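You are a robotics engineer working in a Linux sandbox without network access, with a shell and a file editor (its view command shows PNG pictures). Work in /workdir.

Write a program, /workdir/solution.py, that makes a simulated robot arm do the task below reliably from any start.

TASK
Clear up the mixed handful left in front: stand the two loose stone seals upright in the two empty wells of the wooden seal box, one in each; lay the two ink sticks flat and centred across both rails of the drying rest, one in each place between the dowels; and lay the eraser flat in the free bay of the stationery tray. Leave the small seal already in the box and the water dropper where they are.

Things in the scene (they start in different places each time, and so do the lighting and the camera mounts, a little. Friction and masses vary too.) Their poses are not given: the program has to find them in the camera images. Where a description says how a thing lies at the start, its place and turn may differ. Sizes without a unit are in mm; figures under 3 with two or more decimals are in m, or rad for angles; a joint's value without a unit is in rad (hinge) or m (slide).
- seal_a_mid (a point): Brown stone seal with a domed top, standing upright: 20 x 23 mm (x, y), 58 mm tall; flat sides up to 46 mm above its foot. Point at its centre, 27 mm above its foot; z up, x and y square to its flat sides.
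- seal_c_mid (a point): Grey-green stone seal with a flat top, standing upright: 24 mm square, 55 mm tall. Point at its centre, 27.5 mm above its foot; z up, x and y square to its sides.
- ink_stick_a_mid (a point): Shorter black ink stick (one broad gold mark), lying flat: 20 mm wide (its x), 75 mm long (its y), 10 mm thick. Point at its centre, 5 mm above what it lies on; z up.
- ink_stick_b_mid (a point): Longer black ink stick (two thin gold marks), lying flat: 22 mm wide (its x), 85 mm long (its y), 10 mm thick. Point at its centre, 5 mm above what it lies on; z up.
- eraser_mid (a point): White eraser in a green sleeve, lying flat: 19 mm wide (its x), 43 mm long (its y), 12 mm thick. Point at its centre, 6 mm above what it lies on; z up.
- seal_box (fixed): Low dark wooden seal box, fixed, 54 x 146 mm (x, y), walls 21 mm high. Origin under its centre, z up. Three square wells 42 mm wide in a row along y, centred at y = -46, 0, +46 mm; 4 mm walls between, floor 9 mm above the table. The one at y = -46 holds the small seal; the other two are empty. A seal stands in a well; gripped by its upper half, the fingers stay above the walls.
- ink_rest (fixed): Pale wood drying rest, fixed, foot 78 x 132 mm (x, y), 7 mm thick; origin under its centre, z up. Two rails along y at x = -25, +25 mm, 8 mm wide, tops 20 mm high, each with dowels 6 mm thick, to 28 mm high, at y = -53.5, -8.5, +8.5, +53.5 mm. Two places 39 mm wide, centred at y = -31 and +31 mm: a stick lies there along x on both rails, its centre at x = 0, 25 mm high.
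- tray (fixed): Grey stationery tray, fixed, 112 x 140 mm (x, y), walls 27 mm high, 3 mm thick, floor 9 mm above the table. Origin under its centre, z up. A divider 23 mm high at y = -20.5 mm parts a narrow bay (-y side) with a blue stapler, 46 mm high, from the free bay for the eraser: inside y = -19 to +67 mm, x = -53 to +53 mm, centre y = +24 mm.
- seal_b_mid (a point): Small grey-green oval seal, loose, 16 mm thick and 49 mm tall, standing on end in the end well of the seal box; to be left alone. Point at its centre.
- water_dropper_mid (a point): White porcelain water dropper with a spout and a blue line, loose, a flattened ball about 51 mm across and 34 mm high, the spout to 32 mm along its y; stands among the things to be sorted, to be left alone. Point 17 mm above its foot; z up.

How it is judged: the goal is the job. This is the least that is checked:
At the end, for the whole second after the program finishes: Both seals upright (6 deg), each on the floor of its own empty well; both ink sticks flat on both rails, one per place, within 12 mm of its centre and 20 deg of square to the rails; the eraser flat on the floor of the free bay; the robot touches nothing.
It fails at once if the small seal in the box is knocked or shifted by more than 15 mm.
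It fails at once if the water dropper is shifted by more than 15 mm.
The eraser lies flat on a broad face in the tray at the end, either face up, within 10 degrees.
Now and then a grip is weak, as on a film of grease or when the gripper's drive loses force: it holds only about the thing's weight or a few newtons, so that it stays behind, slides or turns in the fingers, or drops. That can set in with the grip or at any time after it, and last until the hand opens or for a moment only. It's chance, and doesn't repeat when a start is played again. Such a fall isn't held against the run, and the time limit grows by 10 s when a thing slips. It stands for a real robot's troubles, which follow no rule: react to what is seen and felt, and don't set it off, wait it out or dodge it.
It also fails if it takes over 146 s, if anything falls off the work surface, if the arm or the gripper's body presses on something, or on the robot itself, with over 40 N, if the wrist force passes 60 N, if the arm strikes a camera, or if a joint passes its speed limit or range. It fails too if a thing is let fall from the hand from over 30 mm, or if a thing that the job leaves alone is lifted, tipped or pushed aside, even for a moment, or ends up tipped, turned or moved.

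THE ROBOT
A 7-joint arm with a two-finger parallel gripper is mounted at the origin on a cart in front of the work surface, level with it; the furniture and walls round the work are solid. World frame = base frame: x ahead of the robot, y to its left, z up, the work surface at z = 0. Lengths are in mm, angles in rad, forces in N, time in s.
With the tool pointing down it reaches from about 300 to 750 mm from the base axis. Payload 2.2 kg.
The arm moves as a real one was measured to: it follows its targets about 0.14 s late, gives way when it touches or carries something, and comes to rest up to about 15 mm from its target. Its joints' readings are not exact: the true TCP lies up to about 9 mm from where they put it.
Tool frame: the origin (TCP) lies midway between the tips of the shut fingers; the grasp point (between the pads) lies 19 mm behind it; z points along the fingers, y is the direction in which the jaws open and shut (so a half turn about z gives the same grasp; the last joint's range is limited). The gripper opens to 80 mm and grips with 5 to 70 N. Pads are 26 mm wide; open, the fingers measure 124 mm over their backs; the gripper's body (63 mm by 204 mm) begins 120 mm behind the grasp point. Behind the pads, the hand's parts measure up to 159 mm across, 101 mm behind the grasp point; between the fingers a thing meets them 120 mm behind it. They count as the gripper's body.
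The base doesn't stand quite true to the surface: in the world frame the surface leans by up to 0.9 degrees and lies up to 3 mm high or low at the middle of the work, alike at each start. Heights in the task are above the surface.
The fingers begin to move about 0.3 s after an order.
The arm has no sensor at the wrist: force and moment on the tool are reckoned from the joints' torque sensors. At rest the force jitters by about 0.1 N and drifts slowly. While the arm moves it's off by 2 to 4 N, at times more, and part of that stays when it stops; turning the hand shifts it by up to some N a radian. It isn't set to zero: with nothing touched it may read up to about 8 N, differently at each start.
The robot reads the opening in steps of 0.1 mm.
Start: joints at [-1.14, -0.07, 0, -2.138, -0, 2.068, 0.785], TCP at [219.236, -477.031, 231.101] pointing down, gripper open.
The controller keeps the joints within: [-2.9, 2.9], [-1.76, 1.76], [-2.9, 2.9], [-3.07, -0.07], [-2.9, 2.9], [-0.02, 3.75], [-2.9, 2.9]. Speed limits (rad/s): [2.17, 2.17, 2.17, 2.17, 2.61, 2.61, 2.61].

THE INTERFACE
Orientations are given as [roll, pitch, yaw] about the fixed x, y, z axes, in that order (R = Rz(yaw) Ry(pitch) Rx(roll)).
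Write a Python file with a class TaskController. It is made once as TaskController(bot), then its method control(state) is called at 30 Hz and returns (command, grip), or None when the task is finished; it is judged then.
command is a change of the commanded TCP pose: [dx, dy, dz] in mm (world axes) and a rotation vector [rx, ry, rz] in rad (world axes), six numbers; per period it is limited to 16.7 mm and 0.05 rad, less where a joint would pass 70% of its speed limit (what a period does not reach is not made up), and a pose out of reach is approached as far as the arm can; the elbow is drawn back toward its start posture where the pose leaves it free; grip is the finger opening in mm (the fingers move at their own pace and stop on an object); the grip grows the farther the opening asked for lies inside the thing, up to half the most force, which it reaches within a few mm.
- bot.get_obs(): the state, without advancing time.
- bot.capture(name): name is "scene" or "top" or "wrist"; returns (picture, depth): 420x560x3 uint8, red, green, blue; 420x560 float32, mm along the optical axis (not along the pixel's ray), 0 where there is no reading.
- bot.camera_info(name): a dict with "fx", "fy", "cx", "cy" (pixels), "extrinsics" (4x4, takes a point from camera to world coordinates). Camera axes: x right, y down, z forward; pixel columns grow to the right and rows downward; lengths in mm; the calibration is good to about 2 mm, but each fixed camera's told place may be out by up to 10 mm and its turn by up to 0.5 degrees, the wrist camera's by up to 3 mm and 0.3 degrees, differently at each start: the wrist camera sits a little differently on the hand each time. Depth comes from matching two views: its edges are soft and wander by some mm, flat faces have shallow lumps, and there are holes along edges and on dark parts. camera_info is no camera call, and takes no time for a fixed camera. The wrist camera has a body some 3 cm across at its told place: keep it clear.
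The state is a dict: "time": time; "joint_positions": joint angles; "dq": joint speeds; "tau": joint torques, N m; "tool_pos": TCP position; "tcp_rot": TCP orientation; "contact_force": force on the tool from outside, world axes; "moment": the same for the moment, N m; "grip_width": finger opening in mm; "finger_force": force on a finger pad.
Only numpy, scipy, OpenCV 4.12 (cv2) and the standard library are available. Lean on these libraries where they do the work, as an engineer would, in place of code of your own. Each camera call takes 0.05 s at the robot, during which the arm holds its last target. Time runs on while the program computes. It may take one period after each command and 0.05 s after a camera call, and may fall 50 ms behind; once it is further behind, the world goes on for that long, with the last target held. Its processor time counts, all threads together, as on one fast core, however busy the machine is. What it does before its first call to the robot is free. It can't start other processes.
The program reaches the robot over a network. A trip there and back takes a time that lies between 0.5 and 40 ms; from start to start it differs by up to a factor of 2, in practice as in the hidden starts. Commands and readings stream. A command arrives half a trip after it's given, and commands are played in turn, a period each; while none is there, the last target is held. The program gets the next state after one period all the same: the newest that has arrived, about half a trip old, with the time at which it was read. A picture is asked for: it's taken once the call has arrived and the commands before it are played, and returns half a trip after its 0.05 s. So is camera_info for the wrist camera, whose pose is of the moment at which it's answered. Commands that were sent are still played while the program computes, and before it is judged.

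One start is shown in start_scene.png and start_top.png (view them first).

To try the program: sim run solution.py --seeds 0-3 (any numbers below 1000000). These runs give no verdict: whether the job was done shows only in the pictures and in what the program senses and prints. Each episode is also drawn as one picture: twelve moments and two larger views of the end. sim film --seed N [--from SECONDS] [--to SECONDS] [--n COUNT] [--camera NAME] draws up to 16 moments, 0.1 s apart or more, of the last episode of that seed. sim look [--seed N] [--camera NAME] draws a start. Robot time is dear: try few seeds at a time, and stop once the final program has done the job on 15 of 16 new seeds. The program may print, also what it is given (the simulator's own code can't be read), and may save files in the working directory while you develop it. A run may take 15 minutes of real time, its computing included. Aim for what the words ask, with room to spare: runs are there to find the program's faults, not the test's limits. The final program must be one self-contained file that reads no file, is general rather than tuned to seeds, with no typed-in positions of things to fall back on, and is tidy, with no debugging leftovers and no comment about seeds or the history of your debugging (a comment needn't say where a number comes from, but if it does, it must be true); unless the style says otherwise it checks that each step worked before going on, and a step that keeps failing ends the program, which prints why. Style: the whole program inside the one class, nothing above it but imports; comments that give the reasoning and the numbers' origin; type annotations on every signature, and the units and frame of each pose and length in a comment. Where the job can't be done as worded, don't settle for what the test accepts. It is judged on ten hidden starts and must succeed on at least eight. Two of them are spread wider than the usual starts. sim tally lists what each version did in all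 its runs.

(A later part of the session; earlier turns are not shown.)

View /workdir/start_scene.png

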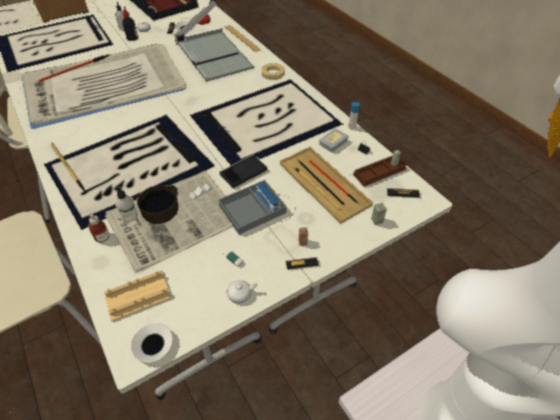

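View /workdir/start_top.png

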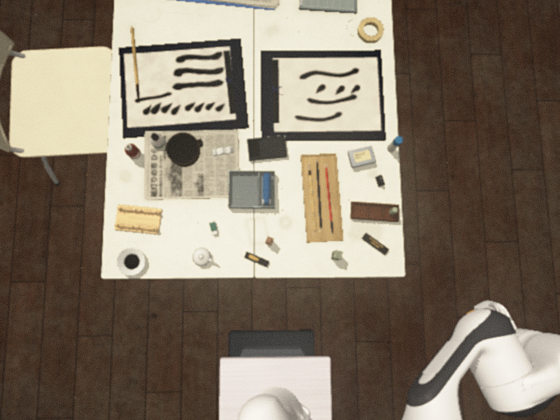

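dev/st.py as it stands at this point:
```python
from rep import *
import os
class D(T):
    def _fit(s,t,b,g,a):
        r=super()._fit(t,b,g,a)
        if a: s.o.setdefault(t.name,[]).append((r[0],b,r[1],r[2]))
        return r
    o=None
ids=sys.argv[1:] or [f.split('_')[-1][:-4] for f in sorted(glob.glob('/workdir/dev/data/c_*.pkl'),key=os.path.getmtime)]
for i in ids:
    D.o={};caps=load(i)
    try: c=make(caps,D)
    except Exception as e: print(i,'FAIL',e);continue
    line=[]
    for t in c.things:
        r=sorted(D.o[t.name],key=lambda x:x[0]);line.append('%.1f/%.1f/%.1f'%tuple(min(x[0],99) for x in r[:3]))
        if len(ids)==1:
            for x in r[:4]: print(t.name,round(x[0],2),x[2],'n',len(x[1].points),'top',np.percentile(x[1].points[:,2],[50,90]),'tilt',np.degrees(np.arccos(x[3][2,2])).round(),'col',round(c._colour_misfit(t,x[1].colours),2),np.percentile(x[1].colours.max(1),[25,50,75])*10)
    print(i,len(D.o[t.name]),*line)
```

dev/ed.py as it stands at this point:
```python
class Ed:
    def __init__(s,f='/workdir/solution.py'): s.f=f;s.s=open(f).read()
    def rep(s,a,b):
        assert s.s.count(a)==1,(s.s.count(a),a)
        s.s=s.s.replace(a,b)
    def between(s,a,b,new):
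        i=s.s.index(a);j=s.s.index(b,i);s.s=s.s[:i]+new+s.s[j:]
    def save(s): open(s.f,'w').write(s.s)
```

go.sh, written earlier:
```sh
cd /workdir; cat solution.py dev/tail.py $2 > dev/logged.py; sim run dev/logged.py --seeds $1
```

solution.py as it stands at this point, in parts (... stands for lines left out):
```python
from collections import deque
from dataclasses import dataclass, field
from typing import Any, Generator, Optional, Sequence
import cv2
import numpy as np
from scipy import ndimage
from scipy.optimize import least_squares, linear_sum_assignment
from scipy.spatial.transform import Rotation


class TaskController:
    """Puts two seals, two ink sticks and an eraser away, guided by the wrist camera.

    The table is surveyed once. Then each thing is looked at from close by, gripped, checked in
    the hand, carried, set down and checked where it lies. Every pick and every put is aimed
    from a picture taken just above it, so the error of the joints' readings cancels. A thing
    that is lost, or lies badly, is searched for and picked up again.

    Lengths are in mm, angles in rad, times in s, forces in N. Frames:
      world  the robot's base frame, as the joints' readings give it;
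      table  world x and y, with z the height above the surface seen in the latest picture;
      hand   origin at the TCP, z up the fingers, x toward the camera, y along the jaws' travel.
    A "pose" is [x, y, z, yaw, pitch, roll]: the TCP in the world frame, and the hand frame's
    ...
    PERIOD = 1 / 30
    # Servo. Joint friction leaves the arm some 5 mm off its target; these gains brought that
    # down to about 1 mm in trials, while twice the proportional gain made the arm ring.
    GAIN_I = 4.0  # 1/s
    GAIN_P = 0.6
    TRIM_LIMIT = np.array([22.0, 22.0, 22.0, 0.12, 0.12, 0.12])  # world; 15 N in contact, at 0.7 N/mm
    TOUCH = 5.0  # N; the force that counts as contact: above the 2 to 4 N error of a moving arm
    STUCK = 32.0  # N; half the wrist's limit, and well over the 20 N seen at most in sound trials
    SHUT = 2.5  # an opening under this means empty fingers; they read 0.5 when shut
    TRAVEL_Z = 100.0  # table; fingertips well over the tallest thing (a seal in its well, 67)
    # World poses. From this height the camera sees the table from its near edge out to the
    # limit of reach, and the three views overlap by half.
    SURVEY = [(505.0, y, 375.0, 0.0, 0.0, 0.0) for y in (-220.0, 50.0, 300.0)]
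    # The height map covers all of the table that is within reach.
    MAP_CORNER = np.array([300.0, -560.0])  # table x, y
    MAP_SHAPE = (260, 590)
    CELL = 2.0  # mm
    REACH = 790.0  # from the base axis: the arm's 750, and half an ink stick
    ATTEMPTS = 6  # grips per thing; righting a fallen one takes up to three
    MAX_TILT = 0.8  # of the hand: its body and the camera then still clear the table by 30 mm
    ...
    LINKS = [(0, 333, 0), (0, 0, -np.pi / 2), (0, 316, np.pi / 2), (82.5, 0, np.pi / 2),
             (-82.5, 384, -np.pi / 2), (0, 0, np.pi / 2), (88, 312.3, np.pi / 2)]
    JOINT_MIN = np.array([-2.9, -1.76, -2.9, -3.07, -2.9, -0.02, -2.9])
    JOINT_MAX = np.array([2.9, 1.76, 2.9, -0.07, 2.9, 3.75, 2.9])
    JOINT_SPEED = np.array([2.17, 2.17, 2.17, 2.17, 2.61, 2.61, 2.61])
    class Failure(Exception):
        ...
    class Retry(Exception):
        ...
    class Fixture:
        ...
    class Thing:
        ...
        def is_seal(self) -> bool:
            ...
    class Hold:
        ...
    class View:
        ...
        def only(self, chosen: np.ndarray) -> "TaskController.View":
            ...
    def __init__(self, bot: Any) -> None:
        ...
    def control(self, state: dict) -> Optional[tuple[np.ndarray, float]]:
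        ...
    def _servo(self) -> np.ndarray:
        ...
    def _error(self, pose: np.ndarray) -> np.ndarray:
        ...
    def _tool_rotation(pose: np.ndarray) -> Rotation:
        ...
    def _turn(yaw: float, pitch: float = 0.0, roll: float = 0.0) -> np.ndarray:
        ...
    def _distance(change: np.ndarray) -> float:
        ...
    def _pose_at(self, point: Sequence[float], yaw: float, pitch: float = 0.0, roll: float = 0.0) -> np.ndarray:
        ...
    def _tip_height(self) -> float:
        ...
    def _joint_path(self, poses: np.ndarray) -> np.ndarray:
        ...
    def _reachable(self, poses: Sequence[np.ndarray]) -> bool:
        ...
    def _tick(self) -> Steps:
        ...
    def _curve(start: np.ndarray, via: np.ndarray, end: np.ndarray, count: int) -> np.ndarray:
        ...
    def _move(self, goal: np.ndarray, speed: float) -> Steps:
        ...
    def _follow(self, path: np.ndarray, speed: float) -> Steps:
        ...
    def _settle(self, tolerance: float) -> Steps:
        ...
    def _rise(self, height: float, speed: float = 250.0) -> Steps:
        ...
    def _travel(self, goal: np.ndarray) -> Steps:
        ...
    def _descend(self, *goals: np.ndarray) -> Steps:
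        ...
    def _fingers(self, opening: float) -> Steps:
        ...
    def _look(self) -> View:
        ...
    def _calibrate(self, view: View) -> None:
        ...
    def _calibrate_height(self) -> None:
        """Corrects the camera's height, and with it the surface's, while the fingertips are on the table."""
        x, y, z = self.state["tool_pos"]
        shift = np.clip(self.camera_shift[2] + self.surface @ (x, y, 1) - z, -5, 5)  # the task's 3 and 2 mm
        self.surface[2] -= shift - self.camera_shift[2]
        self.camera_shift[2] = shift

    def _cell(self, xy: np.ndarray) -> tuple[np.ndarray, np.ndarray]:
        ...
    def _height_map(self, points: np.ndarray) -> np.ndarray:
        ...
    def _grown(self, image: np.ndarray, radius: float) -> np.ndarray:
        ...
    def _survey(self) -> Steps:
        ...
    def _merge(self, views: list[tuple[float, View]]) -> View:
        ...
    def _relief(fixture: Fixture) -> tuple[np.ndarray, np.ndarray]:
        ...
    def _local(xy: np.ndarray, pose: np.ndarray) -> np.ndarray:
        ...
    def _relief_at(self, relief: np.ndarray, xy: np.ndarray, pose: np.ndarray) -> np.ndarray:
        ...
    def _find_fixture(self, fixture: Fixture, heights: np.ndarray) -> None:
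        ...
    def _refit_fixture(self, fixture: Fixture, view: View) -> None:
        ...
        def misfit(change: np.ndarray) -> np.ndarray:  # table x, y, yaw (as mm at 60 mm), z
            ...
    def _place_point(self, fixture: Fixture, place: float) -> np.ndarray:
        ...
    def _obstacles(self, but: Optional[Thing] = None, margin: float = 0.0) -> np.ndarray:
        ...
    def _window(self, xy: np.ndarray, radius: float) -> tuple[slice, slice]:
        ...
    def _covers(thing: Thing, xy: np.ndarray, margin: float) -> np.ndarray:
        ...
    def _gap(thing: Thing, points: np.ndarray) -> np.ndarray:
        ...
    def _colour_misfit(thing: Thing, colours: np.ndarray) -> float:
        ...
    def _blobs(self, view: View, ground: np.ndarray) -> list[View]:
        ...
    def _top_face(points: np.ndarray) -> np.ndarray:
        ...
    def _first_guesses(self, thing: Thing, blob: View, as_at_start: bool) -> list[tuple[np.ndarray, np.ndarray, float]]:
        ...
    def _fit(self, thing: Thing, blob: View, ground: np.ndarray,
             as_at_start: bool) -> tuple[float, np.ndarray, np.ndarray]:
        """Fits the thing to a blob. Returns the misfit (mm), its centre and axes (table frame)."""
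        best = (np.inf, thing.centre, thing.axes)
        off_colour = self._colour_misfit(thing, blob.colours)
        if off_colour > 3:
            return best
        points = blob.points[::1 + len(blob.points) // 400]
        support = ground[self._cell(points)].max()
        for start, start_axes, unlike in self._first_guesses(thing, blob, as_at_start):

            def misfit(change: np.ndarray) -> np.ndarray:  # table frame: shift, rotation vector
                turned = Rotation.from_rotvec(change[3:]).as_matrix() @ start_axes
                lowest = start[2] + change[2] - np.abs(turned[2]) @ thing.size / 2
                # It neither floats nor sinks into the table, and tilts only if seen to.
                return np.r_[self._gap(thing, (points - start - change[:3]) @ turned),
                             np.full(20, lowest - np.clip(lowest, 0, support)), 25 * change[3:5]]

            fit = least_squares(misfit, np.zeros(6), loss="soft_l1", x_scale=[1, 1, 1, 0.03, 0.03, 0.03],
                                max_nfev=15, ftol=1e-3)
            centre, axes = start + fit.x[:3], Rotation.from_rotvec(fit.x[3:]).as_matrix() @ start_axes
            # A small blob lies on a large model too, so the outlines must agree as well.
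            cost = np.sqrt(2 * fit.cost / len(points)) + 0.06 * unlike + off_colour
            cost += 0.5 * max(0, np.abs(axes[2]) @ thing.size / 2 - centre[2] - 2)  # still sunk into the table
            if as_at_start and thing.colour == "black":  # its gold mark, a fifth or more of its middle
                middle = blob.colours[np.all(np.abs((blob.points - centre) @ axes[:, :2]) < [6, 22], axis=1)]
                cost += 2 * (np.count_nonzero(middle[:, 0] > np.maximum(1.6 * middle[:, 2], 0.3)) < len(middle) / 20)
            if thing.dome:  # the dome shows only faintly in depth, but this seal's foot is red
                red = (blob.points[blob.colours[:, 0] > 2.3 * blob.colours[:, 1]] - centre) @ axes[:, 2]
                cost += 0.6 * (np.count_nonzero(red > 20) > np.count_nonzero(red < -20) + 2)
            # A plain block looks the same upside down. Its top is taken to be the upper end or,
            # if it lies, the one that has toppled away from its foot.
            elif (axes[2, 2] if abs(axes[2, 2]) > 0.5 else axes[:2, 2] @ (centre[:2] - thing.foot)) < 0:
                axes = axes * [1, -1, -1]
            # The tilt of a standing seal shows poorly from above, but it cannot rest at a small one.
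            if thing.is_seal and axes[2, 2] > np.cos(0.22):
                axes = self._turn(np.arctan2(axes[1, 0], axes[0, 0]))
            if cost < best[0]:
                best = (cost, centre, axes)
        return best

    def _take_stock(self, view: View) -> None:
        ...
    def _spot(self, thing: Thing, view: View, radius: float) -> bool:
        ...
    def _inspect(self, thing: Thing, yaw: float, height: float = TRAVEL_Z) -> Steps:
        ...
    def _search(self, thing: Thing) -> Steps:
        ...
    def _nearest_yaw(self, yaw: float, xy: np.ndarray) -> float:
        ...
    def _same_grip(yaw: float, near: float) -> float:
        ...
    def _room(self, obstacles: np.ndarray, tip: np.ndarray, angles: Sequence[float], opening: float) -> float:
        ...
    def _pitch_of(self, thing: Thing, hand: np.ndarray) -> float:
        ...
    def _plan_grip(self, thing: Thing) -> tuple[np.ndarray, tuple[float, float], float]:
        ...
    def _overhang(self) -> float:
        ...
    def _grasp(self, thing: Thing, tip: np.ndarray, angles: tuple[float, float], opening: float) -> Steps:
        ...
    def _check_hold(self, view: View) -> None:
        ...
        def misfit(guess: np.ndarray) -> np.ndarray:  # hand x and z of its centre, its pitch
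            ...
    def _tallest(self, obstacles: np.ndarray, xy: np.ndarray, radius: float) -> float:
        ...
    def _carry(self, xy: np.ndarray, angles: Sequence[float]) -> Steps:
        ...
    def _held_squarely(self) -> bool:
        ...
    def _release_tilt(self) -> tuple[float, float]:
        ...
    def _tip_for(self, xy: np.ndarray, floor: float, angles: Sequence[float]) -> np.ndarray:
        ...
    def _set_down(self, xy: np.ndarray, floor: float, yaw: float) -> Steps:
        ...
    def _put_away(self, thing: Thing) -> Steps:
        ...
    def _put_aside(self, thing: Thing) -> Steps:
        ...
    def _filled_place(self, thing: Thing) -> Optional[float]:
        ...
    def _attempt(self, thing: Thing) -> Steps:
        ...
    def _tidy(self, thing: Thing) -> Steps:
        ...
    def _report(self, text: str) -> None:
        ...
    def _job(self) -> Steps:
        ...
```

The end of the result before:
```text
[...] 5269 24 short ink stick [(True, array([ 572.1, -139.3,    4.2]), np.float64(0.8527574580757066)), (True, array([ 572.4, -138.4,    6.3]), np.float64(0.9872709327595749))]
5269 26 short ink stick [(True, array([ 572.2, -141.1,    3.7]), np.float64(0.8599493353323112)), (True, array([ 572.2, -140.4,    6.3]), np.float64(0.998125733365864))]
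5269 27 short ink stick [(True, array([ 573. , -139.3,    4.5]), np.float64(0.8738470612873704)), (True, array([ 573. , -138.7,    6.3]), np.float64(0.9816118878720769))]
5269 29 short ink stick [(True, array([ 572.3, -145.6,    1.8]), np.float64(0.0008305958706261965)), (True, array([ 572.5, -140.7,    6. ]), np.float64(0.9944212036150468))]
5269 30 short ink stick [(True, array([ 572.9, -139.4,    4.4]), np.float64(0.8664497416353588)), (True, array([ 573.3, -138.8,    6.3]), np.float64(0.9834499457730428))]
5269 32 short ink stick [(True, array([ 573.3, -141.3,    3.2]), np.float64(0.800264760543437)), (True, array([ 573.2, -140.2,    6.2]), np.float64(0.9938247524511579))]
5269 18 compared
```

```bash
cd /workdir && export PYTHONPATH=dev:$PYTHONPATH && sed -i '/# still sunk into the table/d' solution.py && python3 dev/st.py | awk '{print $1,$5,$6,$7}' | column -c 200; bash dev/go.sh 314 | tail -42;  bash dev/go.sh 311 | tail -32
```

```text
    32.6 s: brown seal: it slipped out of the fingers
    [34.4] #8 spot brown seal True [527.1 371.2  28.2] d [ 0.7 -0.1 28.2] tilt 0.0 local [-25.7 683.8] -28
    [35.8] #9 spot brown seal True [525.4 371.8  28.5] d [-1.6  0.6  0.2] tilt 0.0 local [-27.3 684.5] -34
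    [35.8]   grip room 99.0 open 40 off [0. 0. 2.] [-31.7   0. ]
    [39.3]   descend [-1.  -0.7  0.5] dF -0.5 open 40
    [41.0] #10 hold [-0.1 -0.  -1.1] 0.0 -> [-0.8  0.  -2.6] 1.2 w 17.2 F 21.3
    [46.0] #11 hold [-0.8  0.  -2.6] 1.2 -> [-1.   0.  -2.8] 2.1 w 17.2 F 21.3
    [46.0]   refit seal box [-1.4  0.7  0.4]
    [48.8]   descend [-0.5  0.2  0.2] dF 0.7 open 0
    [51.2] #12 spot brown seal True [ 572.3 -265.9   37.3] d [ 0.5 -1.  -0.7] tilt 0.0 local [-1.4 49.8] -1
    [51.2] #12 spot grey-green seal True [ 575.3 -312.7   36.9] d [ 0.8 -3.7  0.4] tilt 0.0 local [-0.1  2.7] -1
    [54.8] #13 spot long ink stick True [494.8 217.9   5.3] d [-3.3  1.1 -0.1] tilt 0.3 local [-100.1 -120. ] -32
    [54.8]   grip room 54.1 open 42 off [ 0.   0.  -2.7] [-38.3   0. ]
    [58.5]   descend [-0.9 -1.  -6.2] dF 5.2 open 42
    [58.5]   camera [0.  0.9 3.6]
    [60.0] #14 hold [-1.4 -0.   3.9] -0.2 -> [-1.2  0.   3.1] 0.2 w 17.8 F 35.0
    [62.0] #15 hold [-1.2  0.   3.1] 0.2 -> [-1.6  0.   2.9] 0.0 w 17.8 F 35.0
    [62.0]   refit drying rest [-2.2 -0.7  0.1]
    [64.4]   descend [-0.7 -0.4  0.7] dF 2.6 open 0
    [67.0] #16 spot long ink stick True [603.2 293.3  25.1] d [ 1.  -0.9  0.1] tilt 0.4 local [  1.5 -32.5] 0
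    [69.9] #17 spot short ink stick True [468.8 -21.7   4.8] d [-0.   3.9  0.5] tilt 0.1 local [ -97.6 -360.4] 10
    [69.9]   grip room 22.6 open 40 off [ 0.   0.  -2.3] [3.6 0. ]
    [73.3]   descend [ 0.3  0.1 -2.1] dF 5.6 open 40
    [73.3]   camera [0.  0.9 3.2]
    [75.2] #18 hold [-1.5  0.   3.9] 0.1 -> [-1.   0.   3.7] 0.8 w 15.8 F 35.0
    [78.3] #19 hold [-1.   0.   3.7] 0.8 -> [-1.2  0.   3.7] 0.7 w 15.8 F 35.0
    [78.3]   refit drying rest [-0.2 -0.2 -0.3]
    [80.9]   descend [-0.9 -0.3  0.6] dF 0.4 open 0
    [83.5] #20 spot short ink stick True [609.5 356.8  24.7] d [ 0.8  0.4 -0.3] tilt 1.2 local [ 0.6 30.5] -1
    [83.5] #20 spot long ink stick True [603.2 294.2  25.2] d [-0.  1.  0.] tilt 1.3 local [  1.5 -32.3] -1
    [87.4] #21 spot eraser True [ 496.6 -293.4    6.5] d [ 1.7  0.6 -0.2] tilt 1.7 local [-177.  -348.5] 5
    [87.4]   grip room 13.4 open 39 off [ 0.   0.  -3.8] [-79.8   0. ]
    [91.4]   descend [-0.3 -0.  -3.1] dF 6.2 open 39
    [91.4]   camera [0.  0.9 3.6]
    [92.9] #22 hold [-1.  -0.   5.8] 0.1 -> [-1.5  0.   5.6] -1.3 w 14.3 F 35.0
    [97.3] #23 hold [-1.5  0.   5.6] -1.3 -> [-1.6  0.   5.3] -0.8 w 14.3 F 35.0
    [97.3]   refit tray [-2.7  0.7 -0.7]
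    [99.9]   descend [0.4 0.3 1. ] dF 5.1 open 0
    [102.5] #24 spot eraser True [636.9  94.3  15.3] d [ 0.5 -0.2  0.3] tilt 1.6 local [-0.9 23.2] 0
    102.5 s: done, all five things were seen in their places
seed 314 drawn, picture: /workdir/pics/film_84_314.png
1 run
    [42.6] #10 spot grey-green seal True [565.6 268.5  36.7] d [-0.6  0.1  0.3] tilt 0.0 local [ 0.2 -0.6] 0
    [44.6] #11 spot long ink stick True [491.3 106.1   5.4] d [-2.5  2.7  0.2] tilt 0.6 local [-152.9  396.4] -32
    [44.6]   grip room 60.9 open 42 off [ 0.   0.  -2.7] [45.5  0. ]
    [47.5]   descend [-3.8 -0.8  0.1] dF 5.1 open 42
    [47.5]   camera [ 0.  -0.1 -2.8]
    [49.3] #12 hold [-0.3 -0.   3.1] 0.1 -> [-1.   0.   2.9] 0.7 w 17.2 F 35.0
    [53.5] #13 hold [-1.   0.   2.9] 0.7 -> [-1.   0.   2.8] 0.7 w 17.2 F 35.0
    [53.5]   refit drying rest [-1.7  3.1  0.7]
    [56.2]   descend [ 0.4 -0.3  1. ] dF 3.2 open 0
    [58.7] #14 spot long ink stick True [ 544.4 -342.1   25.5] d [ 0.3 -0.5  0.5] tilt 1.5 local [ -0.6 -31.6] -1
    [60.7] #15 spot short ink stick True [ 422.7 -203.7    4.9] d [ 1.6  5.2 -0.2] tilt 0.1 local [-148.7   78.2] 20
    [60.7]   grip room 37.4 open 40 off [ 0.   0.  -2.4] [-81.7   0. ]
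    [64.3]   descend [-0.9 -0.  -3.5] dF 6.2 open 40
    [64.3]   camera [ 0.  -0.1 -1.8]
    [66.0] #16 hold [-0.9 -0.   3.9] -0.0 -> [-1.1  0.   3.4] -0.6 w 15.8 F 35.0
    [68.1] #17 hold [-1.1  0.   3.4] -0.6 -> [-1.2  0.   3.4] -0.5 w 15.8 F 35.0
    [68.1]   refit drying rest [ 0.1 -0.7  0.1]
    [70.5]   descend [ 0.9 -1.5  0.8] dF 4.0 open 0
    [73.0] #18 spot short ink stick True [ 559.  -283.7   24.8] d [ 0.8 -2.  -0.2] tilt 0.7 local [ 0.9 29.4] 0
    [73.0] #18 spot long ink stick True [ 545.8 -343.5   25.4] d [ 1.4 -1.4 -0. ] tilt 2.0 local [  0.5 -31.8] 0
    [76.4] #19 spot eraser True [416.4 -91.7   6.5] d [-0.3  2.1  0.5] tilt 1.3 local [-262.2 -132.6] -9
    [76.4]   grip room 40.8 open 39 off [ 0.  0. -4.] [-85.6   0. ]
    [79.7]   descend [-0.1 -0.1 -2.8] dF 6.0 open 39
    [79.7]   camera [ 0.  -0.1 -1.5]
    [81.4] #20 hold [-0.7 -0.   5.5] 1.3 -> [-2.3  0.   5.1] 0.7 w 14.3 F 35.0
    [84.1] #21 hold [-2.3  0.   5.1] 0.7 -> [-2.8  0.   5. ] 0.7 w 14.3 F 35.0
    [84.1]   refit tray [-3.   1.1 -0.6]
    [87.9]   descend [-1.1 -0.1  0.9] dF 3.2 open 0
    [90.5] #22 spot eraser True [633.9 121.8  15.3] d [0.1 0.7 0.3] tilt 3.0 local [-0.8 24.1] 2
    90.5 s: done, all five things were seen in their places
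seed 311 drawn, picture: /workdir/pics/film_85_311.png
1 run
bash: column: command not found
```

```bash
cd /workdir && export PYTHONPATH=dev:$PYTHONPATH && python3 - <<'E'
from ed import Ed
e=Ed()
e.rep("# N; half the wrist's limit, and well over the 20 N seen at most in sound trials","# N; about half the wrist's limit; work that went well never read over 20 N")
e.rep("# its gold mark, a fifth or more of its middle","# gold marks: seen on a sixth or more of its middle")
e.rep("-5, 5)  # the task's 3 and 2 mm","-5, 5)  # 3 mm mount, 2 calibration")
e.rep('''    from a picture taken just above it, so the error of the joints' readings cancels. A thing
    that is lost, or lies badly, is searched for and picked up again.''','''    from a picture taken just above it, so the error of the joints' readings cancels; for flat
    things the table's height is also felt with the fingertips. A thing that is lost, or lies
    badly, is searched for and picked up again.''')
e.save()
E
awk 'length>120' solution.py; python3 dev/st.py | awk '{printf "%s %s %s | ", $5,$6,$7; if (NR%3==0) print ""}'; diff dev/v_300.py solution.py | grep '^>' | head -90; md5sum solution.py; sim run solution.py --seeds 320-327 | grep -v drawn
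```

```text
1.2/1.6/5.0 1.3/2.2/5.0 1.2/7.1/99.0 | 1.0/1.8/99.0 1.2/2.0/5.3 1.0/99.0/99.0 | 0.9/1.6/5.2 0.9/1.4/5.1 1.0/7.5/99.0 | 
0.9/1.2/5.6 1.1/1.7/4.9 0.9/6.6/7.9 | 0.9/1.6/5.9 1.0/1.6/5.2 1.0/99.0/99.0 | 0.9/1.7/6.3 1.2/1.5/5.1 1.1/6.0/6.2 | 
0.9/1.6/5.2 0.9/1.7/5.2 1.2/7.6/99.0 | 1.0/1.4/3.6 0.9/1.9/3.2 1.3/99.0/99.0 | 1.3/1.5/6.0 1.0/2.4/5.2 1.0/7.5/99.0 | 
1.1/1.4/5.4 0.9/1.2/5.2 1.1/6.6/7.8 | 1.0/1.6/3.5 1.0/1.9/4.4 1.1/99.0/99.0 | 1.0/1.6/99.0 1.0/1.6/99.0 1.3/99.0/99.0 | 
1.1/1.4/6.4 1.0/1.4/5.3 1.6/6.5/99.0 | 0.9/1.5/99.0 0.9/1.6/6.0 1.2/7.1/7.2 | 1.3/1.8/99.0 1.2/2.3/6.2 1.1/99.0/99.0 | 
1.0/1.4/4.2 1.1/1.9/3.8 1.1/7.0/99.0 | 1.0/1.6/99.0 0.9/1.9/99.0 1.3/6.3/99.0 | 1.3/1.7/8.1 1.0/1.7/6.2 1.4/6.8/99.0 | 
1.1/1.5/99.0 1.0/1.6/4.4 1.2/99.0/99.0 | 1.0/1.5/99.0 0.9/1.6/5.7 1.0/7.1/7.6 | 0.9/1.6/5.4 1.0/1.7/5.0 0.9/7.1/99.0 | 
0.9/1.9/5.5 1.2/1.5/5.3 1.2/99.0/99.0 | 1.4/1.7/5.0 1.2/1.2/4.7 1.0/99.0/99.0 | 1.0/1.5/99.0 1.2/1.6/5.5 1.3/7.3/99.0 | 
1.0/1.8/5.8 0.9/1.5/5.1 1.3/6.7/7.8 | 1.0/1.7/6.5 1.1/1.5/5.6 1.1/99.0/99.0 | 0.9/1.7/6.4 1.2/1.8/4.8 1.4/99.0/99.0 | 
1.0/1.5/99.0 0.9/1.7/4.2 1.0/99.0/99.0 | 0.9/1.5/6.4 0.9/1.8/5.7 1.2/6.9/7.4 | 1.0/1.4/99.0 0.9/1.7/5.9 1.0/7.2/99.0 | 
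0.9/1.6/99.0 0.9/1.6/6.3 1.3/6.7/99.0 | 0.9/1.9/5.4 1.3/1.7/4.9 1.0/6.6/99.0 | >     from a picture taken just above it, so the error of the joints' readings cancels; for flat
>     things the table's height is also felt with the fingertips. A thing that is lost, or lies
>     badly, is searched for and picked up again.
>     STUCK = 32.0  # N; about half the wrist's limit; work that went well never read over 20 N
>         self.camera_shift = np.zeros(3)  # hand frame; the error in the wrist camera's told place
>         self.start_force = np.array(self.state["contact_force"])  # world; its reading in free air
>         if np.linalg.norm(self.state["contact_force"] - self.start_force) > self.STUCK:
>             self.pose[:3], self.trim, self.integrating = self.state["tool_pos"], np.zeros(6), False
>             yield from [None] * 10  # for the arm to give way
>             raise self.Failure("the hand is stuck on something")
>     def _descend(self, *goals: np.ndarray) -> Steps:
>         """Goes down to each pose in turn and stops on contact. Returns the mm it is above the first."""
>         zero, forces, touched = self.state["contact_force"][2], deque([0.0], maxlen=3), False
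>         for goal in goals:
>             start, gone, speed, waited = self.pose.copy(), 0.0, 0.0, 0.0
>             length = max(np.linalg.norm(goal[:3] - start[:3]), 1e-3)
>             while waited < 0.8 and not touched:
>                 # Slow near the end, so that the servo has caught up and a touch is soft.
>                 speed = min(speed + 300 * self.PERIOD, 80, 9 + 2.5 * (length - gone))
>                 gone = min(length, gone + speed * self.PERIOD)
>                 self.pose = start + (goal - start) * gone / length
>                 yield from self._tick()
>                 forces.append(self.state["contact_force"][2] - zero)
>                 above, error = self.state["tool_pos"][2] - goals[0][2], self._error(goal)
>                 # Far from the end only a real obstacle can be met, and the arm's error is larger.
>                 touched = min(forces) > (self.TOUCH if above < 4 else 1.6 * self.TOUCH)
>                 if gone == length:
>                     waited += self.PERIOD
>                     if error[2] > -0.7 and np.linalg.norm(error[:2]) < 1.5:
>                         break
>         if touched:
>             self.pose[2] = self.state["tool_pos"][2]
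>             self.trim[2] += 0.6 * self.TOUCH  # takes most of the pressure off, at 0.7 N/mm
>             self.recent.extend([self.pose.copy()] * 10)
>         return float(above)
>                  + camera[:3, 3] - to_world @ self.camera_shift)
>             self.camera_shift[1] += (np.median(sides[0]) + np.median(sides[1])) / 2
> 
>     def _calibrate_height(self) -> None:
>         """Corrects the camera's height, and with it the surface's, while the fingertips are on the table."""
>         x, y, z = self.state["tool_pos"]
>         shift = np.clip(self.camera_shift[2] + self.surface @ (x, y, 1) - z, -5, 5)  # 3 mm mount, 2 calibration
>         self.surface[2] -= shift - self.camera_shift[2]
>         self.camera_shift[2] = shift
>                 if as_at_start and not thing.is_seal:  # smear only widens: what is narrower is a brush or a rim
>                     unlike += 5 * max(0, thing.size[0] - min(sides) - 2)
>             if as_at_start and thing.colour == "black":  # gold marks: seen on a sixth or more of its middle
>                 middle = blob.colours[np.all(np.abs((blob.points - centre) @ axes[:, :2]) < [6, 22], axis=1)]
>                 cost += 2 * (np.count_nonzero(middle[:, 0] > np.maximum(1.6 * middle[:, 2], 0.3)) < len(middle) / 20)
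>                 # edge, to leave it free to tip over. Other things are held low, with
>                 # the fingertips just clear of what they lie on.
>         # The camera's height may be 4 mm out, and fingers that much too high ride over a flat
>         # thing. So they go on down until they feel the table.
>         feel = tip[2] < 4.5
>         tips = [tip, [*tip[:2], -5.0]] if feel else [tip]
>         if (yield from self._descend(*[self._pose_at(point, *angles) for point in tips])) > 6:
>         if feel:
>             self._calibrate_height()
7d94667884d55807080549c19c9e8813  solution.py
seed 320: ran (94.54 s, 2.7 s of it while the program computed)
  peaks (forces smoothed over 0.04 s; joint_speed as a share of its limit): {'wrist_N': 8.11, 'joint_speed': 0.56}
  printed:
    93.0 s: done, all five things were seen in their places
seed 321: ran (93.3 s, 2.65 s of it while the program computed)
  peaks (forces smoothed over 0.04 s; joint_speed as a share of its limit): {'wrist_N': 6.85, 'joint_speed': 0.53}
  printed:
    91.8 s: done, all five things were seen in their places
seed 322: ran (97.06 s, 2.72 s of it while the program computed)
  peaks (forces smoothed over 0.04 s; joint_speed as a share of its limit): {'wrist_N': 8.42, 'joint_speed': 0.51}
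  printed:
    95.5 s: done, all five things were seen in their places
seed 323: ran (89.91 s, 2.85 s of it while the program computed)
  peaks (forces smoothed over 0.04 s; joint_speed as a share of its limit): {'wrist_N': 8.48, 'joint_speed': 0.54}
  printed:
    88.4 s: done, all five things were seen in their places
seed 324: ran (88.82 s, 2.64 s of it while the program computed)
  peaks (forces smoothed over 0.04 s; joint_speed as a share of its limit): {'wrist_N': 8.5, 'joint_speed': 0.56}
  printed:
    87.3 s: done, all five things were seen in their places
seed 325: ran (84.72 s, 2.92 s of it while the program computed)
  peaks (forces smoothed over 0.04 s; joint_speed as a share of its limit): {'wrist_N': 7.09, 'joint_speed': 0.55}
  printed:
    83.2 s: done, all five things were seen in their places
seed 326: ran (65.92 s, 2.49 s of it while the program computed)
  peaks (forces smoothed over 0.04 s; joint_speed as a share of its limit): {'wrist_N': 15.27, 'joint_speed': 0.5}
  printed:
    47.7 s: the brown seal is put on the table for a better grip
    64.6 s: stopped, because the hand is stuck on something
seed 327: ran (93.4 s, 2.74 s of it while the program computed)
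  peaks (forces smoothed over 0.04 s; joint_speed as a share of its limit): {'wrist_N': 8.03, 'joint_speed': 0.55}
  printed:
    91.9 s: done, all five things were seen in their places
8 run
```

```bash
cd /workdir && sim film --seed 326 --from 36 --to 66 --n 16 --camera wrist; sim film --seed 326 --from 58 --to 65.9 --n 16 --camera scene
```

View /workdir/pics/part_9_326.png

View /workdir/pics/part_10_326.png

```text
picture: /workdir/pics/part_9_326.png
picture: /workdir/pics/part_10_326.png
```

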